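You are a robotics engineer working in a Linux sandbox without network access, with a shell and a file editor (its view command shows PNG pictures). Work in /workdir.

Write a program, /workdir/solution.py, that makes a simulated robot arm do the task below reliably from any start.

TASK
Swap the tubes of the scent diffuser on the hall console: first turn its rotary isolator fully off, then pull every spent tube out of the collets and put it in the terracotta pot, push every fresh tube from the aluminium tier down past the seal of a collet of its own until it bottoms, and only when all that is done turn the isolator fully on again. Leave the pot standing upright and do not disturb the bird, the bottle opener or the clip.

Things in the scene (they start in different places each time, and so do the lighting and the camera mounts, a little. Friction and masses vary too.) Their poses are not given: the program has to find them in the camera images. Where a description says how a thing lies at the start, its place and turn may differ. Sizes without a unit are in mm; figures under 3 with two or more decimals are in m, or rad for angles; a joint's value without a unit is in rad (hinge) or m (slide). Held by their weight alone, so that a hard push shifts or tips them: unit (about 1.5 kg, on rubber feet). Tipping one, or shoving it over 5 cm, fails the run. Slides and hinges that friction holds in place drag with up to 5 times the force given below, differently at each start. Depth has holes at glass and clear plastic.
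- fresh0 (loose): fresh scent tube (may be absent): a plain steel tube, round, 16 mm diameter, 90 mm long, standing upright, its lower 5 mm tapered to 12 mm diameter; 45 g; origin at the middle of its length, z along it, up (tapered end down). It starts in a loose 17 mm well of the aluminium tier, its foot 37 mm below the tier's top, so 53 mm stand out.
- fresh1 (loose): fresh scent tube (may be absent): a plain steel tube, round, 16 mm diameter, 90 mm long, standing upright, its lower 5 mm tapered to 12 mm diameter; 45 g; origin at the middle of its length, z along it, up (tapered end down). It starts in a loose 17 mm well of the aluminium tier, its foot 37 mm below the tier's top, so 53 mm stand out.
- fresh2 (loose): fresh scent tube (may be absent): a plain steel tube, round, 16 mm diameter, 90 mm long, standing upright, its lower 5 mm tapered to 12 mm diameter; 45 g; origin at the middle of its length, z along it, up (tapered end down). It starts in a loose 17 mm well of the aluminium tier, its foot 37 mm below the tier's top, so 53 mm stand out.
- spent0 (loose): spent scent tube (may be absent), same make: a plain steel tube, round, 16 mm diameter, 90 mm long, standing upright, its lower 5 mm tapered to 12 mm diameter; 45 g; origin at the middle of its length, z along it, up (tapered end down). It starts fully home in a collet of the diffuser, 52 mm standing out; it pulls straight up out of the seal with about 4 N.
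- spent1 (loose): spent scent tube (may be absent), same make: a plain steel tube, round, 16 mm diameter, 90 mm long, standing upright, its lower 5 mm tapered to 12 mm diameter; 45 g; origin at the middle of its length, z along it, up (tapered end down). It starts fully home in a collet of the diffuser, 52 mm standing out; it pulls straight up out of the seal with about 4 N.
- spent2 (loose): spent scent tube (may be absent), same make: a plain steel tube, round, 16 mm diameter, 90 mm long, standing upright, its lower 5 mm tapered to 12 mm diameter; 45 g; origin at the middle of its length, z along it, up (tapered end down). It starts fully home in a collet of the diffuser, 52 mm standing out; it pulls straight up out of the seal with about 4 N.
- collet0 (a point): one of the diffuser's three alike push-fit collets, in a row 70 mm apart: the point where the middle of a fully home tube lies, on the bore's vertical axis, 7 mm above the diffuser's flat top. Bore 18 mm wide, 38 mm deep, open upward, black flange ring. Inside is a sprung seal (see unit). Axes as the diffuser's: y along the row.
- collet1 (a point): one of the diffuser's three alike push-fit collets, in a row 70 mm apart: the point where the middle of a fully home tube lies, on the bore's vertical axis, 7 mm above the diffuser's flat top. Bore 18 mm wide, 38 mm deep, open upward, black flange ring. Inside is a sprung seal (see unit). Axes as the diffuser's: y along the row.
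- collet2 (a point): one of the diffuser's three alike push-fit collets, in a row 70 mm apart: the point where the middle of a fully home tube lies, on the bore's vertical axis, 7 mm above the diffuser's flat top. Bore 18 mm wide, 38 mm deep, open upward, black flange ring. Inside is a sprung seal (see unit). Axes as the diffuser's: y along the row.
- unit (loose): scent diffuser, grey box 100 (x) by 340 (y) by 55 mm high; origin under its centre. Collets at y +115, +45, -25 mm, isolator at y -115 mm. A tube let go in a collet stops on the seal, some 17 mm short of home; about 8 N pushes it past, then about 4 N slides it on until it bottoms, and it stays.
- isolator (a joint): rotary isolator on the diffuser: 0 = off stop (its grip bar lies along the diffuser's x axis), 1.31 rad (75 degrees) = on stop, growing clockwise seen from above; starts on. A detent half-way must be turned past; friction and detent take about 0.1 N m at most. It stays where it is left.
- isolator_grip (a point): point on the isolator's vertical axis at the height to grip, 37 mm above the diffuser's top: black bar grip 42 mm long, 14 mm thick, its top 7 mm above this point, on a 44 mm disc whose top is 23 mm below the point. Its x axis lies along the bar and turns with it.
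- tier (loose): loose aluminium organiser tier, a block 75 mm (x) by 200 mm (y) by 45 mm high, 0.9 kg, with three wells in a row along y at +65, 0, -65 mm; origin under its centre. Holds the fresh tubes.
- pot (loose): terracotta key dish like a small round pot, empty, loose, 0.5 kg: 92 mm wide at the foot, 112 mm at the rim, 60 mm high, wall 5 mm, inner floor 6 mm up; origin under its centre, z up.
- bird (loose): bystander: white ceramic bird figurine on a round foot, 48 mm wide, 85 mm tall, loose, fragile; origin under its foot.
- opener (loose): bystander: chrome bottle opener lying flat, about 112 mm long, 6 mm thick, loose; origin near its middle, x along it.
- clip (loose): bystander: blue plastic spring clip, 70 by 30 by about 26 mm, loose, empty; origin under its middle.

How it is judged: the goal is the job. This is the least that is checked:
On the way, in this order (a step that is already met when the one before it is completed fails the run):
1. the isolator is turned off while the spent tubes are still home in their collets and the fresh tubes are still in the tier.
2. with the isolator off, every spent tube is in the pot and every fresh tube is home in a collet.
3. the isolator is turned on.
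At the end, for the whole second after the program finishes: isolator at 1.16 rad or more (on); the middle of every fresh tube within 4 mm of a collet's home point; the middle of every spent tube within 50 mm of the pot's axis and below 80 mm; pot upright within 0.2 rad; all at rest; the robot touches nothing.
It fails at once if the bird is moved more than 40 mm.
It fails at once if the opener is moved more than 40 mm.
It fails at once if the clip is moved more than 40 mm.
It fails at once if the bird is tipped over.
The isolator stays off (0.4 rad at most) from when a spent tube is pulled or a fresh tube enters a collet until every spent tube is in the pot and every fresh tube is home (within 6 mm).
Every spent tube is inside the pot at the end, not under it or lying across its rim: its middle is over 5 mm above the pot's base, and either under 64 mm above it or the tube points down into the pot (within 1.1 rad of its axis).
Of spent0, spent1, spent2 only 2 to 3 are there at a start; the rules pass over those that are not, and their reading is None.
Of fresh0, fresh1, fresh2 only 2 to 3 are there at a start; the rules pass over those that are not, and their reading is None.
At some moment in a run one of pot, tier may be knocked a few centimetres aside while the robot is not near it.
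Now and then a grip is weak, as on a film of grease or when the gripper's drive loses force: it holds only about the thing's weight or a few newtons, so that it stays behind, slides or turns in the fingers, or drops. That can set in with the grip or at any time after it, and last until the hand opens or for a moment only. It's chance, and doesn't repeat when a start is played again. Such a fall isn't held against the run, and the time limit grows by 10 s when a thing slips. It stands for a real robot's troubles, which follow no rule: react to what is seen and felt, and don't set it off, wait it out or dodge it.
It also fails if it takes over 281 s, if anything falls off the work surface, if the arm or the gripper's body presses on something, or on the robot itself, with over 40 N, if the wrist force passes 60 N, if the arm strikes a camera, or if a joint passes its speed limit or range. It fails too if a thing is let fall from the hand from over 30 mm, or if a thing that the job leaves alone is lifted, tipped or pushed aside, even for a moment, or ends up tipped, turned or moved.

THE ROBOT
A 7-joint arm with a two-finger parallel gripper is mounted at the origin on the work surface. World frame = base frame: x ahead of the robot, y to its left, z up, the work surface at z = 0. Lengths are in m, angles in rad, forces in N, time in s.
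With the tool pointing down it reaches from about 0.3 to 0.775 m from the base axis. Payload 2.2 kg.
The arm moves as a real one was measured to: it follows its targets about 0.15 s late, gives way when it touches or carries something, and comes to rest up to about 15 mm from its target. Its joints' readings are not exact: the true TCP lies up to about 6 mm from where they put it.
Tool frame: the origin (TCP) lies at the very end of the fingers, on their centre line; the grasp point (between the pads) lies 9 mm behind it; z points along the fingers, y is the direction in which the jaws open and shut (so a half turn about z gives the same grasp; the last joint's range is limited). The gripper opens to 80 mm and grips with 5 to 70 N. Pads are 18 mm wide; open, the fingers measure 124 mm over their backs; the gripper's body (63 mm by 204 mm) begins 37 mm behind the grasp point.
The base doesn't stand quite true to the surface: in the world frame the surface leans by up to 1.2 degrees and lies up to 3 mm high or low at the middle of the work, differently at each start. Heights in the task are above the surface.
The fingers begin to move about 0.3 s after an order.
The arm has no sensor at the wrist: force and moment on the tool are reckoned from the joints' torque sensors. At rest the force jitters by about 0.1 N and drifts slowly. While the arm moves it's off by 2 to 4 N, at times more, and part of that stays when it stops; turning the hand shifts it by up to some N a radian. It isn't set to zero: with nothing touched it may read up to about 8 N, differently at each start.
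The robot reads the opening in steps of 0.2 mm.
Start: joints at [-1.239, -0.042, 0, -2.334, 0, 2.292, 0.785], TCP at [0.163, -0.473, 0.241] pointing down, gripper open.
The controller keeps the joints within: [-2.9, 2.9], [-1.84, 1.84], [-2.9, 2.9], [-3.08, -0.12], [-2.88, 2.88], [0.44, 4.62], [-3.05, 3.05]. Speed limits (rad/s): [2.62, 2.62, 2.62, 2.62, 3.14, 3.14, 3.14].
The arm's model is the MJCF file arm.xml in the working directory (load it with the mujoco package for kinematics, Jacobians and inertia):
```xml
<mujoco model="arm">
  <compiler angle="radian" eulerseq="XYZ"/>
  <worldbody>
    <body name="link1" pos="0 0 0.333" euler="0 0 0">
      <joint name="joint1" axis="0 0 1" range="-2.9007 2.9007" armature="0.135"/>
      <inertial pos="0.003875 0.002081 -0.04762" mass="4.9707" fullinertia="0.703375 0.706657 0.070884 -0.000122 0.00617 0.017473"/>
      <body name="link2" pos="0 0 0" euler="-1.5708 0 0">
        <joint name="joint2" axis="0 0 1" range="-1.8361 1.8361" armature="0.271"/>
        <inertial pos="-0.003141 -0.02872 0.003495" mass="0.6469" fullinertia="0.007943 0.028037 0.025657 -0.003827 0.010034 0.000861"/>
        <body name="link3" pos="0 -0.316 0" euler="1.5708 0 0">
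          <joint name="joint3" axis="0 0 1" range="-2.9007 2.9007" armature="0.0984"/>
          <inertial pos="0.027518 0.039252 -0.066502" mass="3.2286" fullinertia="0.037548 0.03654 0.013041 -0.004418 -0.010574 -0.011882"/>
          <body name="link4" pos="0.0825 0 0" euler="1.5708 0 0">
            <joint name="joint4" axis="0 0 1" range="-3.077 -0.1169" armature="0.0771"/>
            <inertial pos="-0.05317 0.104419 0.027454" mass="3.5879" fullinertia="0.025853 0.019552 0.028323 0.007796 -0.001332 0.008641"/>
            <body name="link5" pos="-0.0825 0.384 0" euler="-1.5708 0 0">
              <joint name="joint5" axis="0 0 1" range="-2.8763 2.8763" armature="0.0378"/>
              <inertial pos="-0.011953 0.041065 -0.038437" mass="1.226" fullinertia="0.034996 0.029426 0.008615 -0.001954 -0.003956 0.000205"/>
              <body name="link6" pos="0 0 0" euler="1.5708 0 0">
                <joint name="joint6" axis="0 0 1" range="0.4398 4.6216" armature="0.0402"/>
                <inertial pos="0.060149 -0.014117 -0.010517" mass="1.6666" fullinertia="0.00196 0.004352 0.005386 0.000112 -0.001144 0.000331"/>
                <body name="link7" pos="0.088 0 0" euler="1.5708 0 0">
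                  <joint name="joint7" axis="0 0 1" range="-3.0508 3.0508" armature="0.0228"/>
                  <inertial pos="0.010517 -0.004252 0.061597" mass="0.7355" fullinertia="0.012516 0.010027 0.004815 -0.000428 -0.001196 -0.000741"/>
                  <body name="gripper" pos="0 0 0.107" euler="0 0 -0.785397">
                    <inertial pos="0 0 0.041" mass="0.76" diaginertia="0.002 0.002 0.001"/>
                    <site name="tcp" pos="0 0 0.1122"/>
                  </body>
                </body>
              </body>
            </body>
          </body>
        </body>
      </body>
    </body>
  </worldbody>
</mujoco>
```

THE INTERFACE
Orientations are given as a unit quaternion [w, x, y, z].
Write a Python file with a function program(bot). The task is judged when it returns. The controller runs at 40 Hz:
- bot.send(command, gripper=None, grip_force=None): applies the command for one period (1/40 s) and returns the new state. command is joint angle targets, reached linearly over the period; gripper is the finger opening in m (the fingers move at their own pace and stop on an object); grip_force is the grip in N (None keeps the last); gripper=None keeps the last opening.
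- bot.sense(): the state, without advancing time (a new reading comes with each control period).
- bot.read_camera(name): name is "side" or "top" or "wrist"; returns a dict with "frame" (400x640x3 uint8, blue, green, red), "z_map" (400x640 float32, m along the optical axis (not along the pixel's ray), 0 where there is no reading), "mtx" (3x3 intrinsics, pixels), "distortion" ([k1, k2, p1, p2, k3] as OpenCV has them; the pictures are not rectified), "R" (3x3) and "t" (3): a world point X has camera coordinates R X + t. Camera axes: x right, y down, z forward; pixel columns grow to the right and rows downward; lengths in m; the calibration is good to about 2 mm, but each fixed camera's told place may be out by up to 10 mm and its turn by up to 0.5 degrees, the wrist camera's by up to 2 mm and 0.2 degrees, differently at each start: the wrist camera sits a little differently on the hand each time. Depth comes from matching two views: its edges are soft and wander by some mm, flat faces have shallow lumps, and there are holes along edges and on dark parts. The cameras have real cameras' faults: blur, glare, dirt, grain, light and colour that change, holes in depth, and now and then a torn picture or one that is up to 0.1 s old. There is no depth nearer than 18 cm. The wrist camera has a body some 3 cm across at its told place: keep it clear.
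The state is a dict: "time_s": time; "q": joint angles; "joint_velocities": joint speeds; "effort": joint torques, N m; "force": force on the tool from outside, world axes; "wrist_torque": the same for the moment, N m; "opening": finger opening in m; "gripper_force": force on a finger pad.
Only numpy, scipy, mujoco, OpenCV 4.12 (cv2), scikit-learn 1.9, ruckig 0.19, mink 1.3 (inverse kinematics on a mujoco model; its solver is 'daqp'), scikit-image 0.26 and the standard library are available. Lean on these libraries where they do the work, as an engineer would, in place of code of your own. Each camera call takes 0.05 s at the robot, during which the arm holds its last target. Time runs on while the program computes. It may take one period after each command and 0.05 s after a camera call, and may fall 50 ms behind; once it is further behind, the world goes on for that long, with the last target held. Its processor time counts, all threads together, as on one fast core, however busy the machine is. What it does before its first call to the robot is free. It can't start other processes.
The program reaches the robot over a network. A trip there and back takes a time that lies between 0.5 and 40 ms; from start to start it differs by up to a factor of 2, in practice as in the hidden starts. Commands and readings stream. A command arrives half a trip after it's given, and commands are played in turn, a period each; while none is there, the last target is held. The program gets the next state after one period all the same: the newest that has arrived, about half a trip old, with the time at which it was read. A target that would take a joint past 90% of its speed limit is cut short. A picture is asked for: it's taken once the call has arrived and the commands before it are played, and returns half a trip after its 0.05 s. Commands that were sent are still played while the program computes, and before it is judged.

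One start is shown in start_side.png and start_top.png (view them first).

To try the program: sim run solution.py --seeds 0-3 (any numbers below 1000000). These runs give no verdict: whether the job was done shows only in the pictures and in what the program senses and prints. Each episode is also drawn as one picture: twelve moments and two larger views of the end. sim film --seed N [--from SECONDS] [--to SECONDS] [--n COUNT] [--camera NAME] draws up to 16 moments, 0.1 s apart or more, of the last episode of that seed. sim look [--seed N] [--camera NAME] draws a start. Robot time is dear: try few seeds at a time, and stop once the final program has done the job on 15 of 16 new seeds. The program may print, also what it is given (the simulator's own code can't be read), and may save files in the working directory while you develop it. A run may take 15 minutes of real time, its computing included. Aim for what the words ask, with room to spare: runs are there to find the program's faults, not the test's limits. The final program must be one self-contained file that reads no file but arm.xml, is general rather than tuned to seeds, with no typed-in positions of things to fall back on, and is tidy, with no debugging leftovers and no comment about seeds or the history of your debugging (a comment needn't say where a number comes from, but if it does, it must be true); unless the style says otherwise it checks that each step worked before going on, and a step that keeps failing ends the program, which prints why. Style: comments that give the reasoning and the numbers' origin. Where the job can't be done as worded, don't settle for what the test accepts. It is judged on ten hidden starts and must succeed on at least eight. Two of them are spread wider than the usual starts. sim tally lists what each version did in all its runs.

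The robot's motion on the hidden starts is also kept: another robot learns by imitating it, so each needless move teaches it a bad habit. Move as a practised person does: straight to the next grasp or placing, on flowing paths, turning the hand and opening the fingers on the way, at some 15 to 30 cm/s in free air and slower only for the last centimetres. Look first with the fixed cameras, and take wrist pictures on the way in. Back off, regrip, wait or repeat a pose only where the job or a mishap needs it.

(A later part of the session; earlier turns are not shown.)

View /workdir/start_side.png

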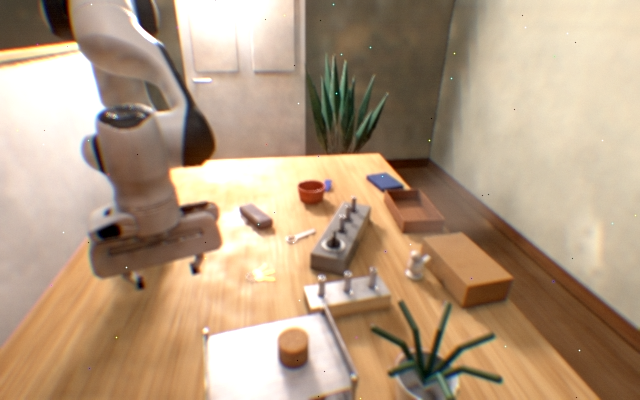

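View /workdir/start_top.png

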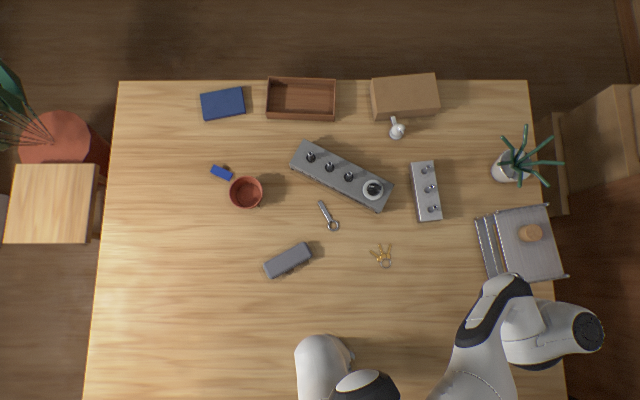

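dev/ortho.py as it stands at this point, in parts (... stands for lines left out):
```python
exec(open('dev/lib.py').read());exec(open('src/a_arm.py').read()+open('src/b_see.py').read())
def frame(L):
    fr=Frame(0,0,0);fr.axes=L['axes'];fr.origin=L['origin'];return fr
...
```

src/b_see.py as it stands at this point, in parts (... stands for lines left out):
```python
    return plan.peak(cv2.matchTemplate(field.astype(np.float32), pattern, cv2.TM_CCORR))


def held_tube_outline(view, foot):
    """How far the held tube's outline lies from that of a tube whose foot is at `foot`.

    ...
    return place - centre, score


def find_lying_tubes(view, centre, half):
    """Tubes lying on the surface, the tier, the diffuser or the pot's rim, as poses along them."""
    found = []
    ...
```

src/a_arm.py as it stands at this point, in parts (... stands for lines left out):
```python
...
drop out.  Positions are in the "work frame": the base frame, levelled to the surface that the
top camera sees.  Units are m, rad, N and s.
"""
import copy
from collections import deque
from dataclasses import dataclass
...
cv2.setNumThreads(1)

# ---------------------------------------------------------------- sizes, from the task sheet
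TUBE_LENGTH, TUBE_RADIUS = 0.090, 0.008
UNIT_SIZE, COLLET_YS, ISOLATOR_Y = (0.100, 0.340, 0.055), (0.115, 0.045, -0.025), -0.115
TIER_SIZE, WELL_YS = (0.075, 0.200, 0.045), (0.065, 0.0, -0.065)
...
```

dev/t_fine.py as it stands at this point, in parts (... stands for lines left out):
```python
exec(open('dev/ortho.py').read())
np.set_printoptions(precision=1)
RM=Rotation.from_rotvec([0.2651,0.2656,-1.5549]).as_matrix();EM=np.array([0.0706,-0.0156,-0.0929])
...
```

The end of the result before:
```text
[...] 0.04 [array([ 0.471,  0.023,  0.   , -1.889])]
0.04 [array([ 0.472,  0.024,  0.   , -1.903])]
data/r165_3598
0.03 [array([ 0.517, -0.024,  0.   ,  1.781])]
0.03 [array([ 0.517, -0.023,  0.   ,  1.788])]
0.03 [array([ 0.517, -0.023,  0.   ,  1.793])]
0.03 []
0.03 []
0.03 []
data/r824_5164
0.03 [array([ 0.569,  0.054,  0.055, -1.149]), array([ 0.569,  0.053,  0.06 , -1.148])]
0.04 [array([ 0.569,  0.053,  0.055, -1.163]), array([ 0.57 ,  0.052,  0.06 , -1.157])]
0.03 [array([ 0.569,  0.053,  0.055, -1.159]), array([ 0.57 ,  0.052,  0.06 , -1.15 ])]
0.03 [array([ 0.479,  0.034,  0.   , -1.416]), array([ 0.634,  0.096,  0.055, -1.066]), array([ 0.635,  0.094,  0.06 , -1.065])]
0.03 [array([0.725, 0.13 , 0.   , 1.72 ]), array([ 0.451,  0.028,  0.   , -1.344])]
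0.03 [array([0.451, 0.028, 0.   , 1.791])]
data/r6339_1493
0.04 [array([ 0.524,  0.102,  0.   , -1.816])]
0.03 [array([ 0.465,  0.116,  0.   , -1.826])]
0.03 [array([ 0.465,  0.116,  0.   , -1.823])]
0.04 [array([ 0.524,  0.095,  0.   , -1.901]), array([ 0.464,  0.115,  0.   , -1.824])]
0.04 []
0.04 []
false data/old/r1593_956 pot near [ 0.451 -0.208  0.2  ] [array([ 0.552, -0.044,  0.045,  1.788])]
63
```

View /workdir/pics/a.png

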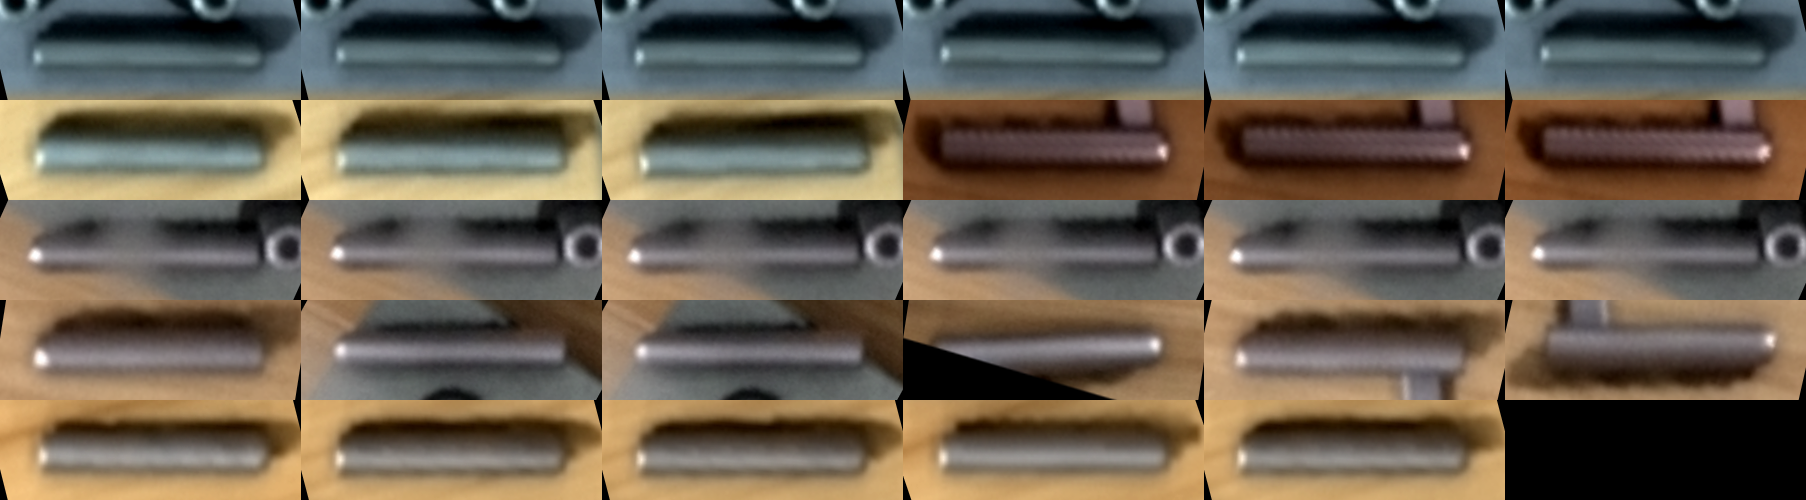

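```bash
cd /workdir; python - <<'E'
s=open('src/b_see.py').read()
a=s.index("def held_tube_outline");b=s.index("def find_lying_tubes")
s=s[:a]+'''def match_tube_end(view, end, tapered):
    """How far a held tube's outline lies from that of one which runs along +x and ends at `end`.

    The tube is too near for depth, so it shows as a hole in the depth map.  Returns the shift of
    the outline within the level plane through the tube's axis, and a score.
    """
    circle = np.array([[0, *unit_vector(angle)] for angle in np.linspace(0, 2 * np.pi, 24)])
    body = end + np.vstack([circle * (FOOT_RADIUS if tapered else TUBE_RADIUS),
                            circle * TUBE_RADIUS - [0.005, 0, 0], circle * TUBE_RADIUS - [0.05, 0, 0]])
    outline = (view.eye + (body - view.eye) * ((end[2] - view.eye[2]) / (body[:, 2:] - view.eye[2])))[:, :2]
    cell, half = 0.0005, 0.014
    centre = np.array([outline[:, 0].max() - 0.008, end[1]])
    inside = np.zeros(grid(half, cell)[0].shape, np.uint8)
    corners = np.round((outline - centre + half)[:, ::-1] / cell * 16).astype(np.int32)
    cv2.fillConvexPoly(inside, cv2.convexHull(corners), 1, shift=4)
    inward = cv2.distanceTransform(inside, cv2.DIST_L2, 3) - cv2.distanceTransform(1 - inside, cv2.DIST_L2, 3)
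    pattern = (inward * np.exp(-0.5 * (inward * cell / 0.002) ** 2)).astype(np.float32)
    plan = view.plan(centre, end[2], half + 0.034, cell)
    beyond = (end[2] - plan.height) * np.sign(view.eye[2] - end[2]) > 0.01
    score = cv2.matchTemplate(np.where(beyond, -1, 1).astype(np.float32), pattern / abs(pattern).sum(), cv2.TM_CCORR)
    middle = score.shape[1] // 2
    place, score = plan.peak(score[:, middle - 12:middle + 13])  # the jaws keep it within 6 mm sideways
    return place - centre, score


'''+s[b:]
s+='''

class Relief:
    """Heights of everything on the surface, for planning the recovery of a dropped tube."""

    CELL, CORNER, SHAPE = 0.004, np.array([0.0, -0.8]), (250, 400)

    def __init__(self, overhead, close, tube):
        # The top camera can't see flat things, so where only it has looked, 12 mm are assumed.
        rough = np.fmax(self.grown(self.heights(overhead), 0.012), 0.012)
        along, aside = ((close[:, :2] - tube.xy) @ planar_axes(tube.yaw)).T
        close = close.copy()
        close[(abs(along) < 0.05) & (abs(aside) < 0.013) & (close[:, 2] < tube.floor + 0.022), 2] = tube.floor
        fine = self.heights(close)
        self.tight = np.where(np.isnan(self.grown(fine, 0.004)), rough, self.grown(fine, 0.004))
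        self.wide = self.grown(self.tight, 0.008)

    def cells(self, points):
        index = np.clip(np.round((points[:, :2] - self.CORNER) / self.CELL), 0, np.array(self.SHAPE) - 1)
        return tuple(index.astype(int).T)

    def heights(self, points):
        total, count = np.zeros(self.SHAPE), np.zeros(self.SHAPE)
        np.add.at(total, self.cells(points), points[:, 2])
        np.add.at(count, self.cells(points), 1)
        return total / np.where(count, count, np.nan)

    def grown(self, heights, by):
        size = 2 * round(by / self.CELL) + 1
        grown = cv2.dilate(np.nan_to_num(heights, nan=-1), cv2.getStructuringElement(cv2.MORPH_ELLIPSE, (size, size)))
        return np.where(grown > -1, grown, np.nan)

    def clearance(self, points, wide=False):
        return np.min(points[:, 2] - (self.wide if wide else self.tight)[self.cells(points)])
'''
open('src/b_see.py','w').write(s)
s=open('src/a_arm.py').read()
s=s.replace("TUBE_LENGTH, TUBE_RADIUS = 0.090, 0.008","TUBE_LENGTH, TUBE_RADIUS, FOOT_RADIUS = 0.090, 0.008, 0.006")
s=s.replace("def wrap(","def planar_axes(yaw):\n    return np.c_[unit_vector(yaw), unit_vector(yaw + np.pi / 2)]\n\n\ndef wrap(")
open('src/a_arm.py','w').write(s)
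E
cat > src/c_job.py <<'E'


# ---------------------------------------------------------------- the job
GRIP_DEPTH = 0.028  # TCP below a tube's top: the whole pad bears, and the palm stays 18 mm clear
CARRY_HEIGHT = 0.20  # a tube held by its very end still clears the standing ones; depth works from here
HOP_HEIGHT = 0.15  # for the empty hand over the diffuser, 43 mm above the tubes
OPEN_WIDTH, GRIP_FORCE, FINGER_DELAY = 0.036, 50.0, 0.3
CRUISE_SPEED, LIFT_SPEED, LOWER_SPEED, TOUCH_SPEED, TURN_SPEED = 0.28, 0.22, 0.15, 0.04, 1.3
BLOCK_SCORE, POT_SCORE = 0.35, 0.38  # about half of what a clear view scores
ATTEMPTS = 5


class Retry(Exception):
    """A step went wrong in a way that another try may mend."""


class Empty(Exception):
    """No tube is where one was sought."""


class Slipped(Exception):
    """The tube has left the fingers."""


def box_points(low, high, spacing):
    """Points that fill a box."""
    axes = [np.linspace(a, b, int((b - a) / spacing) + 2) for a, b in zip(low, high)]
    return np.stack(np.meshgrid(*axes), axis=-1).reshape(-1, 3)


class Job:
    def __init__(self, bot, model):
        self.survey(bot)
        self.arm = arm = Arm(bot, model, self.frame)
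        # The arm is at rest, so this picture's pose gives the camera's place on the hand.
        view = View(bot.read_camera("wrist"), self.frame)
        self.mount = view.rotation @ arm.rotation, (view.eye - arm.position) @ arm.rotation
        # The joint readings put the hand's turn out by a degree or two; this is the rotation
        # vector from the turn they give to the true one.
        self.skew = np.zeros(3)
        self.floor = 0.0  # height of the surface under the hand
        self.holding = False
        self.foot = None  # the lower end of a tube held upright, in the tool frame
        self.gripped_foot, self.foot_sightings = None, []
        self.taken_from = None  # where the last tube stood
        self.potted = []  # where tubes were stood, from the pot's axis
        self.isolator = ISOLATOR_TRAVEL
        # Of the two grasps on the bar, the one that keeps the last joint in mid-range.
        bearing = np.arctan2(*self.unit.along(ISOLATOR_Y)[::-1]) + 0.3 + ISOLATOR_TRAVEL / 2
        self.off_yaw = bearing + wrap(self.unit.yaw - bearing, np.pi)

    def say(self, text):
        print(f"{self.arm.state['time_s']:5.1f} s: {text}")

    def survey(self, bot):
        """Finds everything in the top camera; two pictures must agree, since one may be torn."""
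        reach, last = Pose(np.array([0.45, 0.0])), None  # all that the arm can reach lies within 0.5 m
        for _ in range(10):
            shot = bot.read_camera("top")
            surface = fit_surface(View(shot, Frame(0, 0, 0)).cloud(4))
            if surface is None:
                continue
            self.frame = Frame(*surface)
            view = View(shot, self.frame)
            self.unit = isolator_end(view, find_block(view, UNIT_SIZE, reach, 0.5, 1.6))
            self.tier = find_block(view, TIER_SIZE, reach, 0.5, 1.6)
            self.pot = find_pot(view, reach, 0.5, 0.004)
            marks = np.array([self.unit.along(ISOLATOR_Y), self.tier.xy, self.pot.xy])
            clear = min(self.unit.score, self.tier.score) > BLOCK_SCORE and self.pot.score > POT_SCORE
            if clear and last is not None and abs(marks - last[0]).max() < 0.012:
                break
            last = marks, view, self.unit.yaw
        else:
            raise Failure("the top camera doesn't show the diffuser, the tier and the pot")
        self.unit.yaw += wrap(last[2] - self.unit.yaw) / 2

        def occupied(block, ys, top):
            # A place is passed over only if it is seen to be empty; doubtful ones get a closer look.
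            return [y for y in ys if sum(tube_evidence(v, block.along(y), top) for v in (view, last[1])) > -1.2]
        self.spent = occupied(self.unit, COLLET_YS, COLLET_TUBE_TOP)
        self.fresh = occupied(self.tier, WELL_YS, WELL_TUBE_TOP)

        points = view.cloud(1)
        self.scenery = points[(points[:, 2] > -0.02) & (points[:, 2] < 0.21)]  # anything higher is the arm
        tall = self.scenery[self.scenery[:, 2] > COLLET_TUBE_TOP, :2]
        places = [*map(self.unit.along, COLLET_YS + (ISOLATOR_Y,)), *map(self.tier.along, WELL_YS)]
        self.tall = tall[np.all([np.linalg.norm(tall - xy, axis=1) > 0.03 for xy in places], axis=0)]

    def clear_yaw(self, xy):
        """The hand's usual yaw, or the nearest one that keeps its body and camera off tall things."""
        def crowding(yaw):
            x, y = ((self.tall - xy) @ planar_axes(yaw)).T
            body = (abs(x) < 0.032 + 0.025) & (abs(y) < 0.102 + 0.025)
            return max(np.sum(body | (np.hypot(x - self.mount[1][0], y) < 0.05)), 4)  # a few may be noise
        middle = np.arctan2(xy[1], xy[0]) + np.pi / 4  # the yaw at which the last joint is at zero
        yaws = self.off_yaw + np.array([0, 0.4, -0.4, 0.8, -0.8, 1.2, -1.2])
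        return min(yaws[abs(yaws - middle) < 2.8], key=crowding)

    # ------------------------------------------------------------ moving and looking
    def until(self, condition, timeout=12.0):
        """Runs the arm until `condition` holds, and tells whether it came to."""
        for _ in range(round(timeout / PERIOD)):
            if condition():
                return True
            self.arm.step()
            if self.holding and self.arm.state["opening"] < 0.011:
                raise Slipped
        return False

    def wait(self, seconds):
        self.until(lambda: False, seconds)

    @property
    def height(self):
        """Of the TCP's reference, above the surface."""
        return self.arm.up.position[0] - self.floor

    def go_to_height(self, height, speed):
        # Slowing down for a touch is done gently, or the soft arm would bob.
        self.arm.up.aim(self.floor + height, speed, vigour=0.45 if speed <= TOUCH_SPEED else 1.0)

    def aim_hand(self, yaw, lean=(0, 0), speed=TURN_SPEED, duration=0.0):
        self.arm.turn.aim(np.r_[yaw, lean] - self.skew[[2, 0, 1]], speed, duration)

    def hand_axes(self):
        return Rotation.from_rotvec(self.skew).as_matrix() @ self.arm.rotation

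    def resisted(self, unloaded, force, lag):
        """Whether something holds the sinking hand up.  The force reading alone is too noisy in motion."""
        return self.arm.lag[2] < -lag and self.arm.lift_force(2) > unloaded + force

    def look(self):
        """A wrist picture, turned about the TCP so that the surface in it is level."""
        pivot = self.arm.position
        view = View(self.arm.picture("wrist"), self.frame).turned(self.skew, pivot)
        view.floor = self.floor
        surface = fit_surface(view.cloud(8))
        if surface is not None and np.hypot(*surface[:2]) < 0.07:
            lean = np.array([-surface[1], surface[0], 0])
            self.skew += lean
            view = view.turned(lean, pivot)
            view.floor = surface @ np.r_[pivot[:2], 1]
            # A picture that is a little old shows the surface too far off while the hand sinks.
            if abs(self.arm.up.velocity[0]) < 0.03:
                self.floor = view.floor
        if self.foot is not None and view.eye[2] - view.floor > 0.265:  # all behind the tube has depth
            self.measure_foot(view)
        return view

    def measure_foot(self, view):
        """Updates the held tube's foot from its outline.

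        One view can't tell a lengthwise slide from an offset along tool x.  The grasp fixes the
        length to a millimetre unless the tube has slid, so over 5 mm in x counts as a slide.
        """
        rotation, eye = self.mount
        (shift, aside), score = match_tube_end(view.placed(rotation[:, ::-1], eye[::-1]), self.foot[::-1], True)
        if score < 0.72:
            return
        # The outline ends at the foot's near edge; these are its shifts per unit of z and of x.
        toward = eye[0] - self.foot[0] - FOOT_RADIUS
        per_z, per_x = (toward + FOOT_RADIUS) / toward, (self.foot[2] - eye[2]) / toward
        offset = shift / per_x + self.foot[0] - self.gripped_foot[0]
        if abs(offset) > 0.005:
            slide = offset * per_x / per_z
            self.say(f"the tube has slid {slide * 1000:.0f} mm in the fingers")
            self.foot, self.foot_sightings = np.array([self.gripped_foot[0], self.foot[1], self.foot[2] + slide]), []
        else:
            self.foot_sightings.append(self.foot + [shift / per_x, aside, 0])
            self.foot = np.mean(self.foot_sightings, axis=0)

    def rise(self, cruise):
        """Heads up to `cruise`; returns once the fingers, or a tube's foot, are free to move sideways."""
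        self.go_to_height(cruise, LIFT_SPEED)
        clear = UNIT_SIZE[2] + TUBE_LENGTH + 0.005 if self.holding else COLLET_TUBE_TOP + 0.008
        self.until(lambda: self.height > min(clear, cruise - 0.005))
        self.arm.yielding = self.arm.FREE

    def approach(self, guess, yaw, locate, cruise, hover, speed=LOWER_SPEED):
        """Flows up, across and down to `hover` height over a place, correcting it from pictures.

        `locate(view, place)` gives the place as a picture shows it, or None.  The hand, or the
        held tube's foot, is still sinking toward the place when that is returned.
        """
        arm = self.arm
        place = guess

        def steer(turn_share=0.0):
            offset = 0 if self.foot is None else (arm.orientation(yaw) @ self.foot)[:2]
            arm.across.aim(place - offset, CRUISE_SPEED)
            self.aim_hand(yaw, duration=turn_share * arm.across.duration)

        def sight():
            """Takes a picture and steers by it; returns how far that moved the place."""
            nonlocal place
            seen = locate(self.look(), place)
            moved = np.inf if seen is None else np.linalg.norm(seen - place)
            place = place if seen is None else seen
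            steer()
            return moved

        def arrive(distance):
            self.until(lambda: arm.across.distance_left < distance and arm.turn.distance_left < 6 * distance)

        self.rise(cruise)
        steer(turn_share=0.85)
        if arm.across.distance_left > 0.12:
            arrive(0.095)
            sight()
        for attempt in range(ATTEMPTS):
            arrive(0.01 if attempt else 0.045)
            self.until(lambda: self.height > cruise - 0.015)
            if sight() < 0.015:
                break
        else:
            raise Retry("the wrist camera doesn't show the place")
        arrive(0.03)
        self.go_to_height(hover - 0.055, speed)
        self.until(lambda: self.height < hover)
        # Go on only when two pictures agree: one may be torn or old, or the thing was just knocked.
        for _ in range(ATTEMPTS):
            moved = sight()
            if moved < 0.005:
                return place
            self.go_to_height(hover, LIFT_SPEED)
            arrive(0.002)
        raise Retry("the place keeps changing in the pictures")

    def touch_down(self, landing):
        """Sinks until something is felt, expected at TCP height `landing`; returns how far above that."""
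        arm = self.arm
        unloaded = arm.lift_force(12)
        self.go_to_height(landing - 0.012, LOWER_SPEED)
        self.until(lambda: self.height < landing + 0.047 or self.resisted(unloaded, 6, 0.005))
        self.go_to_height(landing - 0.012, TOUCH_SPEED)
        self.until(lambda: self.height < landing + 0.008 or self.resisted(unloaded, 5, 0.003))
        arm.yielding, unloaded = arm.ALONG_Z, min(arm.lift_force(12), unloaded + 2)
        self.until(lambda: self.resisted(unloaded, 3, 0.001) or arm.up.time_left <= 0)
        arm.relax()
        return arm.position[2] - self.floor - landing

    def grasp(self, height, thickness):
        """Sinks to `height`, the fingers closing as it arrives."""
        self.go_to_height(height, LOWER_SPEED)
        unloaded = self.arm.lift_force(12)
        self.until(lambda: self.arm.up.time_left < FINGER_DELAY - 0.05 or self.resisted(unloaded, 8, 0.005))
        if self.resisted(unloaded, 8, 0.005):
            raise Retry("the fingers came down on something")
        self.close(thickness)

    def close(self, thickness):
        """Shuts the fingers and lets the hand settle on the thing; a grip felt to be weak is taken anew."""
        arm = self.arm
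        for _ in range(ATTEMPTS):
            arm.opening, arm.grip_force = 0.0, GRIP_FORCE
            self.until(lambda: arm.state["opening"] < thickness + 0.003, 1.2)
            arm.yielding = arm.HELD
            self.until(lambda: arm.state["gripper_force"] > 0.8 * GRIP_FORCE, 0.25)
            self.wait(2 * PERIOD)
            arm.relax()
            square = abs(arm.state["opening"] - thickness) < 0.004
            if square and arm.state["gripper_force"] > 0.3 * GRIP_FORCE:
                return
            self.release()
            if not square:
                break
            self.say("the grip is weak; taking it anew")
            self.wait(FINGER_DELAY)
        raise Retry("the fingers didn't get a firm, square grip")

    def release(self):
        arm = self.arm
        self.holding, self.foot, shut = False, None, arm.state["opening"]
        arm.opening = OPEN_WIDTH
        arm.relax()
        self.until(lambda: arm.state["opening"] > np.clip(shut + 0.004, 0.020, OPEN_WIDTH - 0.002), 1.5)
        arm.yielding = arm.FREE

    def persist(self, what, step):
        for _ in range(ATTEMPTS):
            try:
                return step()
            except Retry as trouble:
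                self.say(f"{what}: {trouble}")
        raise Failure(f"{what} failed {ATTEMPTS} times")

    def notice_tubes(self, view, block, ys, top, waiting, current):
        """Adds to `waiting` the places where the wrist camera sees a tube that the top camera missed."""
        waiting += [y for y in ys if y not in waiting + [current]
                    and tube_evidence(view, block.along(y), view.floor + top) > 0.8]

    def take_tube(self, xy, top):
        """Grips the upright tube that the hand is sinking toward."""
        self.grasp(top - GRIP_DEPTH, 2 * TUBE_RADIUS)
        self.foot = (np.r_[xy, self.floor + top - TUBE_LENGTH] - self.arm.position) @ self.hand_axes()
        self.holding, self.taken_from, self.gripped_foot, self.foot_sightings = True, xy, self.foot.copy(), []
        self.arm.yielding = self.arm.ALONG_Z

    # ------------------------------------------------------------ the isolator
    def locate_on_unit(self, y, edges, height):
        """A `locate` for the circle at `y` on the diffuser; the diffuser's pose follows it."""
        def locate(view, place):
            for reach in (0.012, 0.03):  # both less than half the way to the next collet
                xy, score = find_circle(view, edges, place, height, reach)
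                if score > CIRCLE_SCORE:
                    self.unit.xy = self.unit.xy + xy - self.unit.along(y)
                    return xy
            return None
        return locate

    def correct_heading(self, view):
        """Sets the skew about the vertical: the row of collets must run as the top camera had it."""
        dial = self.unit.along(ISOLATOR_Y)
        xy, score = find_circle(view, FLANGE_EDGES, self.unit.along(min(COLLET_YS)), FLANGE_HEIGHT, 0.01)
        if score > CIRCLE_SCORE:
            self.skew[2] += wrap(self.unit.yaw + np.pi / 2 - np.arctan2(*(xy - dial)[::-1]))

    def inspect_isolator(self):
        """Rises from the isolator and measures its angle by depth; tells whether the bar was seen."""
        self.go_to_height(CARRY_HEIGHT + 0.01, LIFT_SPEED)
        self.until(lambda: self.height > CARRY_HEIGHT)
        yaws = self.unit.yaw - np.arange(-0.3, ISOLATOR_TRAVEL + 0.35, 0.1)
        for _ in range(ATTEMPTS):
            view = self.look()
            guess = Pose(self.unit.along(ISOLATOR_Y), view.floor)
            bar = match_block(view, (0.042, BAR_THICKNESS, BAR_TOP), guess, 0.006, yaws, 0.0015)
            if bar.score > BLOCK_SCORE:
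                self.isolator = np.clip(self.unit.yaw - bar.yaw, 0, ISOLATOR_TRAVEL)
                return True
        return False

    def turn_isolator(self, goal, cruise):
        """Turns the bar from where it is to the stop at angle `goal`."""
        arm = self.arm
        find_dial = self.locate_on_unit(ISOLATOR_Y, DIAL_EDGES, DIAL_HEIGHT)

        def locate(view, place):
            xy = find_dial(view, place)
            if xy is not None and self.height > CARRY_HEIGHT - 0.02:
                self.correct_heading(view)
            return xy

        arm.opening = OPEN_WIDTH
        self.approach(self.unit.along(ISOLATOR_Y), self.off_yaw - self.isolator, locate, cruise, BAR_TOP + 0.045)
        try:
            self.grasp(BAR_TOP - 0.02, BAR_THICKNESS)
        except Retry:
            self.inspect_isolator()
            raise
        # 0.045 rad past the stop leans on it with about 1 N m: twice the stiffest drag that
        # the task allows for, and too little to slew the diffuser.
        self.aim_hand(self.off_yaw - goal + 0.045 * np.sign(ISOLATOR_TRAVEL / 2 - goal), speed=1.0)
        # Flat jaws shut on the bar hold it parallel to the hand; a weak grip lets it prise them open.
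        if self.until(lambda: arm.turn.time_left <= 0 or arm.state["opening"] > BAR_THICKNESS + 0.004):
            arm.turn.aim(arm.turn.position, 1.0)
        self.wait(0.1)
        axes = self.hand_axes()
        self.isolator = wrap(self.off_yaw - np.arctan2(axes[1, 0], axes[0, 0]))
        felt = abs(arm.state["opening"] - BAR_THICKNESS) < 0.0012 and abs(self.isolator - goal) < 0.06
        self.aim_hand(self.off_yaw - self.isolator)
        self.release()
        # At the end the hand has to rise anyway, so the feel is then checked by sight.
        if felt and goal == 0:
            self.isolator = goal
        elif not (abs(self.isolator - goal) < 0.09 if self.inspect_isolator() else felt):
            raise Retry(f"the isolator stands at {self.isolator:.2f} rad")

    # ------------------------------------------------------------ spent tubes
    def tube_top(self, view, xy):
        """Height of the tube in the collet at `xy`, from home to resting on the seal; or None."""
        # The top's circle is sought once, then slid along its ray until it meets the collet's axis.
        middle = COLLET_TUBE_TOP + 0.009
        seen, score = find_circle(view, TUBE_END_EDGES, xy, middle, 0.016)
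        ray = seen - view.eye[:2]
        share = ray @ (xy - view.eye[:2]) / (ray @ ray)
        if score < CIRCLE_SCORE or np.linalg.norm(view.eye[:2] + share * ray - xy) > 0.005:
            return None
        return view.eye[2] - view.floor + share * (view.floor + middle - view.eye[2])

    def take_from_collet(self, y, cruise, spent=True):
        """Grips the tube in a collet, at whatever height it stands."""
        find_flange = self.locate_on_unit(y, FLANGE_EDGES, FLANGE_HEIGHT)
        top, absences = COLLET_TUBE_TOP, 0

        def locate(view, place):
            nonlocal top, absences
            xy = find_flange(view, place)
            if xy is None or self.arm.across.distance_left > 0.03:
                return xy
            if spent:
                self.notice_tubes(view, self.unit, COLLET_YS, COLLET_TUBE_TOP, self.spent, y)
            seen = self.tube_top(view, xy)
            if seen is not None:
                top = seen if seen > COLLET_TUBE_TOP + 0.006 else COLLET_TUBE_TOP
            elif tube_evidence(view, xy, view.floor + UNIT_SIZE[2] + 0.04) < -0.5:
                absences += 1
                if absences > 1:
                    raise Empty
                return None
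            return xy

        self.arm.opening = OPEN_WIDTH
        xy = self.approach(self.unit.along(y), self.off_yaw, locate, cruise, COLLET_TUBE_TOP + 0.042)
        self.take_tube(xy, top)

    def pot_spot(self, yaw, seen):
        """A place on the pot's floor with room for the tube and the fingers, from the pot's axis."""
        spots = np.array([radius * unit_vector(angle) for radius in (0.0, 0.009, 0.018, 0.026)
                          for angle in np.arange(0, 2 * np.pi, np.pi / 8)])
        stood = [[*(spot + TUBE_RADIUS * unit_vector(angle)), POT_FLOOR + TUBE_LENGTH]
                 for spot in self.potted for angle in np.arange(0, 2 * np.pi, np.pi / 12)]
        things = np.vstack([seen, np.reshape(stood, (-1, 3)), [[1, 1, 0]] * 3])
        apart = abs(things[None, :, :2] @ planar_axes(yaw) - spots[:, None])
        for_tube = np.linalg.norm(apart, axis=2) - TUBE_RADIUS
        for_fingers = np.where(things[:, 2] > POT_HEIGHT + 0.004, (apart - [0.011, 0.04]).max(axis=2), 1)
        # The third least counts, so that one or two stray depth readings don't rule a place out.
        room = np.partition(np.minimum(for_tube, for_fingers), 2, axis=1)[:, 2]
        # Given 6 mm of room, prefer the ends of a row along tool x, which leaves space for three.
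        merit = np.minimum(room, 0.006) + 0.05 * abs(spots[:, 0]) + 0.01 * spots[:, 0] - 0.01 * abs(spots[:, 1])
        return planar_axes(yaw) @ spots[merit.argmax()]

    def stand_in_pot(self):
        """Stands the held tube on the pot's floor, so that it doesn't fall when let go."""
        yaw = self.clear_yaw(self.pot.xy)
        spot = self.pot_spot(yaw, np.zeros((0, 3)))

        def locate(view, place):
            nonlocal spot
            pot = find_pot(view, Pose(self.pot.xy, view.floor), 0.075, 0.003)
            if pot.score < POT_SCORE:
                pot = find_pot(view, Pose(self.pot.xy, view.floor), 0.15, 0.004)
            if pot.score < POT_SCORE:
                return None
            if np.linalg.norm(pot.xy - self.pot.xy) > 0.018:
                self.potted = []  # it was knocked, and what stood in it may have toppled
            self.pot = pot
            if self.height > CARRY_HEIGHT - 0.01:
                points = view.cloud(3) - [*pot.xy, view.floor]
                radius = np.hypot(points[:, 0], points[:, 1])
                wall = np.interp(points[:, 2], [POT_FLOOR, POT_HEIGHT], [0.041, 0.051])  # its inner radius
                within = ((radius < wall - 0.007) & (points[:, 2] > POT_FLOOR + 0.008)
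                          | (radius < 0.08) & (points[:, 2] > POT_HEIGHT + 0.008))
                spot = self.pot_spot(yaw, points[within & (points[:, 2] < COLLET_TUBE_TOP)])
            return pot.xy + spot

        self.approach(self.pot.xy + spot, yaw, locate, CARRY_HEIGHT, CARRY_HEIGHT - 0.02)
        above = self.touch_down(POT_FLOOR + self.foot[2])
        self.potted.append(spot)
        if above > 0.009:
            raise Retry(f"the tube met something {above * 1000:.0f} mm above the pot's floor")
        self.release()

    # ------------------------------------------------------------ fresh tubes
    def take_from_tier(self, y):
        absences = 0

        def locate(view, place):
            nonlocal absences
            high = self.height > CARRY_HEIGHT - 0.03  # else the tier is too near for depth
            if high:
                guess = Pose(self.tier.xy, view.floor, self.tier.yaw)
                tier = find_block(view, TIER_SIZE, guess, 0.075, 0.4)
                if tier.score < BLOCK_SCORE:
                    tier = find_block(view, TIER_SIZE, guess, 0.15, 0.9)
                if tier.score < BLOCK_SCORE:
                    return None
                self.tier, place = tier, tier.along(y)
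            xy, score = find_circle(view, TUBE_END_EDGES, place, WELL_TUBE_TOP, 0.012)
            if score > CIRCLE_SCORE:
                if high:
                    self.notice_tubes(view, self.tier, WELL_YS, WELL_TUBE_TOP, self.fresh, y)
                return xy
            if high and tube_evidence(view, place, view.floor + WELL_TUBE_TOP) < -0.7:
                absences += 1
                if absences > 2:
                    raise Empty
                return place if self.arm.across.distance_left > 0.05 else None
            return place if high else None

        self.arm.opening = OPEN_WIDTH
        xy = self.tier.along(y)
        xy = self.approach(xy, self.clear_yaw(xy), locate, CARRY_HEIGHT, WELL_TUBE_TOP + 0.045)
        self.take_tube(xy, WELL_TUBE_TOP)

    def press_home(self, unloaded):
        """Pushes the held tube, its foot already in the bore, past the seal until it bottoms."""
        arm = self.arm
        arm.yielding = arm.HELD
        home = COLLET_TUBE_TOP - TUBE_LENGTH + self.foot[2]

        def short():
            return arm.position[2] - self.floor - home

        def done():
            # The seal takes about 8 N, so 13 N near home is the bottom.  If the hand passes
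            # home without that, the fingers are sliding down the tube.
            force = arm.lift_force(2) - unloaded
            return (short() < 0.006 and force > 13) or short() < -0.008 or force > 30 or arm.up.time_left <= 0

        # The arm yields about 1 mm per newton, so the reference must be aimed well below home.
        self.go_to_height(home - 0.03, 0.06)
        self.until(done)
        if short() > 0.008:
            raise Retry(f"the tube jammed {short() * 1000:.0f} mm short of home")
        self.release()

    def insert(self, y, nudge):
        """Brings the held tube over a collet, `nudge` from its axis in tool x and y, and pushes it in."""
        arm = self.arm
        self.foot_sightings = []
        locate = self.locate_on_unit(y, FLANGE_EDGES, FLANGE_HEIGHT)
        self.approach(self.unit.along(y), self.off_yaw, locate, CARRY_HEIGHT, CARRY_HEIGHT - 0.032, 0.12)
        arm.across.aim(arm.across.goal + arm.orientation(self.off_yaw)[:2, :2] @ nudge, 0.1)
        mouth = FLANGE_HEIGHT + self.foot[2]
        self.go_to_height(mouth - 0.03, TOUCH_SPEED)
        unloaded = arm.lift_force(12)
        self.until(lambda: self.height < mouth + 0.004 or self.resisted(unloaded, 7, 0.004))
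        arm.yielding, unloaded = arm.ALONG_Z, min(arm.lift_force(12), unloaded + 2)

        def inside():  # the taper is 5 mm long: once that is in, the bore guides the tube
            return arm.position[2] - self.floor < mouth - 0.007

        self.until(lambda: inside() or self.resisted(unloaded, 8, 0.005), 3.0)
        if not inside():
            # The touch shows the tube's true length, which the pictures can't.
            self.foot[2] = arm.position[2] - self.floor - FLANGE_HEIGHT
            raise Retry("the tube's foot missed the bore")
        self.press_home(unloaded)

    def ensure_home(self, y):
        """Looks at a tube just let go, on the way up; pushes it again if it stands proud."""
        self.go_to_height(CARRY_HEIGHT if self.fresh else HOP_HEIGHT, LIFT_SPEED)
        self.until(lambda: self.height > COLLET_TUBE_TOP + 0.022)
        for _ in range(3):
            view = self.look()
            xy, score = find_circle(view, FLANGE_EDGES, self.unit.along(y), FLANGE_HEIGHT, 0.008)
            top = self.tube_top(view, xy if score > CIRCLE_SCORE else self.unit.along(y))
            if top is not None:
                break
        if top is None or top > COLLET_TUBE_TOP + 0.003:
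            self.take_from_collet(y, CARRY_HEIGHT if self.fresh else HOP_HEIGHT, spent=False)
            self.wait(0.1)
            self.press_home(self.arm.lift_force(3))
            raise Retry("it wasn't seen to be home, and was pushed again")

    def fit_in_collet(self, y):
        # Should the foot miss the bore twice, the pictures' weak direction (tool x) is searched first.
        nudges = iter([(0, 0), (0, 0), (0.003, 0), (-0.003, 0), (0, 0.003)])
        self.persist("pushing a tube in", lambda: self.insert(y, next(nudges)))
        self.persist("checking a fresh tube", lambda: self.ensure_home(y))

    # ------------------------------------------------------------ a dropped tube
    def move(self, xy, yaw, lean=(0, 0), height=CARRY_HEIGHT):
        """Goes to a pose over the top of everything, and stops there."""
        arm = self.arm
        if self.height < min(height, CARRY_HEIGHT) - 0.02 or np.linalg.norm(xy - arm.position[:2]) > 0.03:
            self.rise(max(height, CARRY_HEIGHT))
        arm.across.aim(xy, CRUISE_SPEED)
        self.aim_hand(yaw, lean)
        self.until(lambda: arm.across.distance_left < 0.03 and arm.turn.distance_left < 0.15)
        self.go_to_height(height, LOWER_SPEED)
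        self.until(lambda: max(arm.across.time_left, arm.turn.time_left, arm.up.time_left) <= 0)

    def look_over(self, xy, height):
        """Moves to where the wrist camera has `xy` in the middle of its picture."""
        radius, bearing = np.hypot(*xy), np.arctan2(xy[1], xy[0])
        self.move(np.clip(radius - 0.04 + 0.3 * height, 0.34, 0.72) * unit_vector(bearing), bearing, height=height)

    def watch_lying_tube(self, near, half, clouds):
        """The lying tube in view, once it has stopped rolling; or None."""
        last, misses = None, 0
        for _ in range(30):
            view = self.look()
            tubes = find_lying_tubes(view, near, half)
            tube = min(tubes, key=lambda t: np.linalg.norm(t.xy - near), default=None)
            misses += tube is None
            if misses == 3 or (tube and last and np.linalg.norm(tube.xy - last.xy) < 0.0015):
                clouds.append(view.cloud(1) - [0, 0, view.floor])
                return tube
            last = tube
            self.wait(0.5)
        return None

    def find_dropped(self, near, widely):
        """Looks for a lying tube about `near`; returns its pose and the relief round it."""
        offsets = [(0, 0), (0.15, 0), (-0.2, 0), (0, 0.3), (0, -0.3), (-0.25, 0.3), (-0.25, -0.3)]
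        clouds = []
        for offset in offsets if widely else offsets[:1]:
            self.look_over(near + offset, 0.28)
            tube = self.watch_lying_tube(near + offset, 0.35, clouds)
            if tube:
                self.look_over(tube.xy, 0.14 + tube.floor)
                tube = self.watch_lying_tube(tube.xy, 0.12, clouds)
            if tube:
                return tube, Relief(self.scenery, np.vstack(clouds[-2:]), tube)
        raise Empty

    def hand_clearance(self, relief, point, turn):
        """The least gaps under the fingers and under the rest of the hand, at a pose."""
        # Sizes are the task sheet's and the arm model's; the finger tips and wrist are estimates.
        fingers = np.vstack([box_points([-0.009, -0.024, 0], [0.009, 0.024, 0], 0.004),
                             box_points([-0.011, -0.038, -0.03], [0.011, 0.038, -0.03], 0.006)])
        rest = np.vstack([box_points([-0.032, -0.102, -0.11], [0.032, 0.102, -0.046], 0.014),
                          box_points(self.mount[1] - 0.016, self.mount[1] + 0.016, 0.02),
                          box_points([-0.14, -0.07, -0.28], [0.05, 0.07, -0.16], 0.04)])
        axes = self.arm.orientation(*turn)
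        return relief.clearance(point + fingers @ axes.T), relief.clearance(point + rest @ axes.T, wide=True)

    def reachable(self, point, turn):
        arm = self.arm
        here = np.r_[arm.across.position, CARRY_HEIGHT], arm.turn.position
        return arm.rehearse(arm.reference.q, [here, (np.r_[point[:2], CARRY_HEIGHT], turn), (point, turn)]) is not None

    def free_spot(self, relief, near, footprint, pose_at):
        """The nearest bare place, and a heading there, at which all of `pose_at(xy, heading)` fit."""
        spots = [radius * unit_vector(bearing) for radius in np.arange(0.36, 0.66, 0.025)
                 for bearing in np.arange(-0.9, 0.9, 0.06)]
        patch = box_points([-footprint[0], -footprint[1], 0], [*footprint, 0], 0.004)
        for xy in sorted(spots, key=lambda xy: np.linalg.norm(xy - near)):
            for heading in np.arctan2(xy[1], xy[0]) + np.array([0, 0.5, -0.5]):
                if relief.clearance(patch @ self.arm.orientation(heading).T + [*xy, 0]) < -0.003:
                    continue
                poses = pose_at(xy, heading)
                if (all(self.hand_clearance(relief, *pose)[1] > 0.012 for pose in poses)
                        and all(self.reachable(*pose) for pose in poses)):
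                    return xy, heading
        raise Failure("there is no free place to set the dropped tube down")

    def pick_lying(self, point, turn):
        """Grips a lying tube.  The fingers feel for what it lies on, and close just clear of that."""
        self.arm.opening = 0.03
        self.move(point[:2], turn[0], turn[1:], point[2] + 0.11)
        if self.touch_down(point[2] - 0.001) > 0.006:
            raise Retry("the fingers came down on something")
        self.arm.up.aim(self.arm.position[2] + 0.001, TOUCH_SPEED)
        self.close(2 * TUBE_RADIUS)
        self.holding, self.taken_from = True, None

    def set_down(self, point, turn):
        self.move(point[:2], turn[0], turn[1:], point[2] + 0.11)
        self.touch_down(point[2])
        self.release()
        self.wait(0.2)  # the fingers must be well clear of a tube that can roll or topple

    @staticmethod
    def pitched(heading, pitch):
        """The turn with tool x toward `heading` and the fingers swung that way by `pitch`."""
        return np.r_[heading, pitch * unit_vector(heading - np.pi / 2)]

    def lay_out(self, tube, relief):
        """Picks a tube up from above and lays it in the open, foot outward; returns its pose there."""
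        def grasps():
            middle = np.arctan2(tube.xy[1], tube.xy[0]) + np.pi / 4
            yaw = middle + wrap(tube.yaw - middle, np.pi)
            # Next to a block, rolling the hand about the tube lifts that end of its body.
            for roll in (0, 0.12, -0.12, 0.2, -0.2, 0.28, -0.28):
                for shift in (0, 0.012, -0.012, 0.024, -0.024):
                    for heading in (yaw, yaw - np.pi * np.sign(yaw - middle)):
                        point = np.r_[tube.xy + shift * unit_vector(heading), tube.floor + 0.002 + 0.021 * abs(roll)]
                        yield point, np.r_[heading, roll * unit_vector(heading)], shift

        for point, turn, shift in grasps():
            fingers, rest = self.hand_clearance(relief, point, turn)
            if fingers > -0.002 and rest > 0.001 and self.reachable(point, turn):  # depth noise is 2 mm
                break
        else:
            raise Failure("the dropped tube lies where the hand can't grip it")
        self.pick_lying(point, turn)

        def poses(xy, heading):
            return [(np.r_[xy, 0.003], np.r_[heading, 0, 0]), (np.r_[xy, 0.003], np.r_[heading + np.pi, 0, 0]),
                    self.leaning_grasp(Pose(xy, 0.0, heading))]
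        self.rise(CARRY_HEIGHT)
        # Held this close to the camera, the outline shows whether this end is the tapered one.
        end = np.array([TUBE_LENGTH / 2 - shift, 0, -0.005])
        taper = 0.0
        for _ in range(3):
            view = self.look().placed(*self.mount)
            taper += match_tube_end(view, end, True)[1] - match_tube_end(view, end, False)[1]
        self.say(f"DBG taper {taper}")
        xy, heading = self.free_spot(relief, tube.xy, (0.06, 0.03), poses)
        yaw = heading if taper > 0 else heading + np.pi
        self.set_down(np.r_[xy + shift * unit_vector(yaw), 0.002], np.r_[yaw, 0, 0])
        return Pose(xy, 0.0, heading)

    LEAN = 0.7  # about half of the quarter turn that stands a tube up
    GRIP_ABOVE_FOOT = 0.065

    def leaning_grasp(self, tube):
        """The grasp on a lying tube (its yaw toward its foot) from which the hand can stand it up."""
        xy = tube.xy + (TUBE_LENGTH / 2 - self.GRIP_ABOVE_FOOT) * unit_vector(tube.yaw)
        return np.r_[xy, 0.002 + 0.009 * np.sin(self.LEAN)], self.pitched(tube.yaw, self.LEAN)

    def take_dropped(self, near, widely):
        """Finds a dropped tube, stands it on its foot in the open, and grips it as usual."""
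        self.arm.opening = OPEN_WIDTH
        laid = self.lay_out(*self.find_dropped(near, widely))
        tube, relief = self.find_dropped(laid.xy, True)
        tube.yaw = laid.yaw + wrap(tube.yaw - laid.yaw, np.pi)
        self.pick_lying(*self.leaning_grasp(tube))

        def poses(xy, heading):
            return [(np.r_[xy, self.GRIP_ABOVE_FOOT], self.pitched(heading, self.LEAN - np.pi / 2))]
        self.rise(CARRY_HEIGHT)
        xy, heading = self.free_spot(relief, tube.xy, (0.02, 0.02), poses)
        self.set_down(*poses(xy, heading)[0])

        def locate(view, place):
            seen, score = find_circle(view, TUBE_END_EDGES, place, TUBE_LENGTH, 0.02)
            return seen if score > CIRCLE_SCORE else None
        self.move(xy, heading)
        self.take_tube(self.approach(xy, heading, locate, CARRY_HEIGHT, TUBE_LENGTH + 0.045), TUBE_LENGTH)

    # ------------------------------------------------------------ the whole task
    def transfer(self, what, take, place, goal, fell_in):
        """Takes a tube and places it, following it up wherever it slips from the fingers.

        Raises Empty if there was no tube.  `fell_in()` deals with one lost right over `goal()`,
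        and tells whether it is there.
        """
        arm = self.arm
        source, lost_at = take, None
        for _ in range(ATTEMPTS):
            try:
                self.persist(f"gripping {what}", source)
                return place()
            except Empty:
                if lost_at is None:
                    raise
                if source is not take:
                    raise Failure(f"{what} was dropped and can't be found") from None
            except Slipped:
                self.say(f"{what} slipped from the fingers")
                self.holding, self.foot, lost_at = False, None, arm.position[:2]
                arm.opening, arm.yielding = OPEN_WIDTH, arm.FREE
                arm.across.aim(arm.across.position + 0.25 * arm.across.velocity, CRUISE_SPEED)
                self.go_to_height(CARRY_HEIGHT, LIFT_SPEED)
                if source is take and np.linalg.norm(lost_at - self.taken_from) < 0.02:
                    continue  # most likely it stayed behind
                if fell_in(np.linalg.norm(lost_at - goal())):
                    return None
            source = functools.partial(self.take_dropped, lost_at, True)
        raise Failure(f"{what} keeps slipping")

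    def fell_in_pot(self, distance):
        """A tube lost over the pot is in it, unless it is seen lying outside or across the rim."""
        if distance > POT_RADIUS + 0.02:
            return False
        self.potted = []
        try:
            self.find_dropped(self.pot.xy, False)
        except Empty:
            return True
        return False

    def fell_in_collet(self, y, distance):
        if distance > 0.015:
            return False
        try:
            self.persist("checking a fresh tube", lambda: self.ensure_home(y))
        except Empty:
            return False
        return True

    def run(self):
        self.persist("turning the isolator off", lambda: self.turn_isolator(0.0, CARRY_HEIGHT))
        self.say("isolator off")

        while self.spent:
            y = min(self.spent)  # from the isolator's end
            self.spent.remove(y)
            # Only the first is reached by a low hop, from the isolator.
            cruises = itertools.chain([CARRY_HEIGHT if self.potted else HOP_HEIGHT], itertools.repeat(CARRY_HEIGHT))
            with contextlib.suppress(Empty):
                self.transfer("a spent tube", lambda: self.take_from_collet(y, next(cruises)),
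                              lambda: self.persist("standing a tube in the pot", self.stand_in_pot),
                              lambda: self.pot.xy, self.fell_in_pot)
                self.say("spent tube in the pot")

        free = sorted(COLLET_YS)
        while self.fresh and free:
            well = min(self.fresh, key=lambda y: np.linalg.norm(self.tier.along(y) - self.arm.position[:2]))
            self.fresh.remove(well)
            y = free[min(len(self.fresh), len(free) - 1)]  # so that the hand ends next to the isolator
            with contextlib.suppress(Empty):
                self.transfer("a fresh tube", lambda: self.take_from_tier(well), lambda: self.fit_in_collet(y),
                              lambda: self.unit.along(y), lambda distance: self.fell_in_collet(y, distance))
                free.remove(y)
                self.say("fresh tube home")

        self.persist("turning the isolator on", lambda: self.turn_isolator(ISOLATOR_TRAVEL, HOP_HEIGHT))
        self.until(lambda: self.arm.up.time_left <= 0)
        self.say(f"isolator on, at {self.isolator:.2f} rad; done")


def program(bot):
    model = mujoco.MjModel.from_xml_path("arm.xml")
    try:
        Job(bot, model).run()
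    except Failure as reason:
        print(f"Stopped: {reason}.")
E
sed -i 's/^import copy$/import contextlib\nimport copy\nimport functools\nimport itertools/' src/a_arm.py
cat > dev/drop.py <<'E'

_step=Arm.step
_D={'n':0,'t':None}
def _st(a,dt=PERIOD):
    s=_JOB[0]
    if _D['n']==0 and s.foot is not None and a.across.distance_left>.05 and a.across.distance_left<.2 and s.height>.19:
        _D['n']=1;a.opening=.03
    if _D['n']==1 and a.state['opening']>.0165:a.opening=0;_D['n']=2
    _step(a,dt)
Arm.step=_st
_run0=Job.run
def _run(s):
    s.spent=s.spent[:1];s.fresh=s.fresh[:1];s.notice_tubes=lambda *a:None
    if s.pot.xy[1]>0.2 or s.pot.xy[1]<-.25:_D['n']=5;_sp=s.take_from_tier;s.take_from_tier=lambda y:(_D.update(n=0 if _D['n']==5 else _D['n']),_sp(y));s.spent=[min(COLLET_YS)]
    else:s.fresh=[]
    s.turn_isolator=lambda *a:None
    _run0(s)
Job.run=_run
E
export OMP_NUM_THREADS=1 OPENBLAS_NUM_THREADS=1; mv data/r[0-9]* data/old/ 2>/dev/null || (rm -rf data/r[0-9]*); sh dev/build.sh dev/drop.py; python - <<'E'
exec(open('dev/ortho.py').read())
RM=Rotation.from_rotvec([0.2651,0.2656,-1.5549]).as_matrix();EM=np.array([0.0706,-0.0156,-0.0929])
for d in('r604_1220','r1593_956'):
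    L,P=load('data/old/'+d)
    for p in P:
        if p['tag'] in('pot far','pot near','collet far','collet near'):
            sh,sc=match_tube_end(View(p,frame(L)).placed(RM[:,::-1],EM[::-1]),np.array([.062,0,0]),True);print(sh*1000,round(sc,2),end='; ')
E
sed -i 's/cruises = itertools.chain(\[CARRY_HEIGHT if self.potted else HOP_HEIGHT\]/cruises = itertools.chain([CARRY_HEIGHT]/' dev/x.py; time sim run dev/x.py --seeds 4-7
```

```text
[-8.5 -2.3] 0.92; [-8.4 -2.4] 0.82; [-2.8 -0.5] 0.89; [-3.4 -0.8] 0.8; [ 8.2 -0.2] 0.88; [ 8.  -0.4] 0.92; [-6.6 -1.7] 0.92; [-6.1 -1.6] 0.93; [-6.3 -2.4] 0.84; [-6.3 -2.6] 0.92; [ 1.4 -0.8] 0.89; [ 0.8 -0.6] 0.89; [0.8 0.9] 0.91; [0.1 1. ] 0.9; [-3.3 -0.9] 0.87; [-2.  -1.3] 0.87; [-3.8 -4. ] 0.94; [-6.9 -3.2] 0.92; [ 0.8 -1.8] 0.9; [-0.  -2.2] 0.9; seed 4: ran (17.53 s, 0.42 s of it while the program computed)
  peaks (forces smoothed over 0.04 s; joint_speed as a share of its limit): {'wrist_N': 9.3, 'joint_speed': 0.28}
  printed:
      0.5 s: isolator off
      8.4 s: spent tube in the pot
     15.7 s: a fresh tube slipped from the fingers
     15.7 s: fresh tube home
     16.1 s: isolator on, at 1.31 rad; done
    saved data/r6339_1493
seed 5: ran (17.27 s, 0.81 s of it while the program computed)
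  peaks (forces smoothed over 0.04 s; joint_speed as a share of its limit): {'wrist_N': 10.24, 'joint_speed': 0.36}
  printed:
      0.4 s: isolator off
      6.6 s: the tube has slid 27 mm in the fingers
      7.1 s: a spent tube slipped from the fingers
    Stopped: the dropped tube lies where the hand can't grip it.
    saved data/r165_3598
seed 6: ran (21.35 s, 0.38 s of it while the program computed)
  peaks (forces smoothed over 0.04 s; joint_speed as a share of its limit): {'wrist_N': 9.11, 'joint_speed': 0.24}
  printed:
      0.4 s: isolator off
      7.9 s: spent tube in the pot
     14.5 s: the tube has slid 28 mm in the fingers
     15.0 s: a fresh tube slipped from the fingers
     16.1 s: checking a fresh tube: the place keeps changing in the pictures
     17.3 s: checking a fresh tube: the wrist camera doesn't show the place
     18.1 s: checking a fresh tube: the wrist camera doesn't show the place
     19.0 s: checking a fresh tube: the wrist camera doesn't show the place
     19.9 s: checking a fresh tube: the wrist camera doesn't show the place
    Stopped: checking a fresh tube failed 5 times.
    saved data/r824_5164
seed 7: ran (16.73 s, 0.32 s of it while the program computed)
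  peaks (forces smoothed over 0.04 s; joint_speed as a share of its limit): {'wrist_N': 9.45, 'joint_speed': 0.27}
  printed:
      0.5 s: isolator off
      8.4 s: spent tube in the pot
     14.9 s: a fresh tube slipped from the fingers
     15.0 s: fresh tube home
     15.4 s: isolator on, at 1.31 rad; done
    saved data/r1225_3494
seed 4 drawn, picture: /workdir/pics/film_35_4.png
seed 5 drawn, picture: /workdir/pics/film_35_5.png
seed 6 drawn, picture: /workdir/pics/film_35_6.png
seed 7 drawn, picture: /workdir/pics/film_35_7.png
4 run

real	1m26.387s
user	0m0.055s
sys	0m0.012s
```

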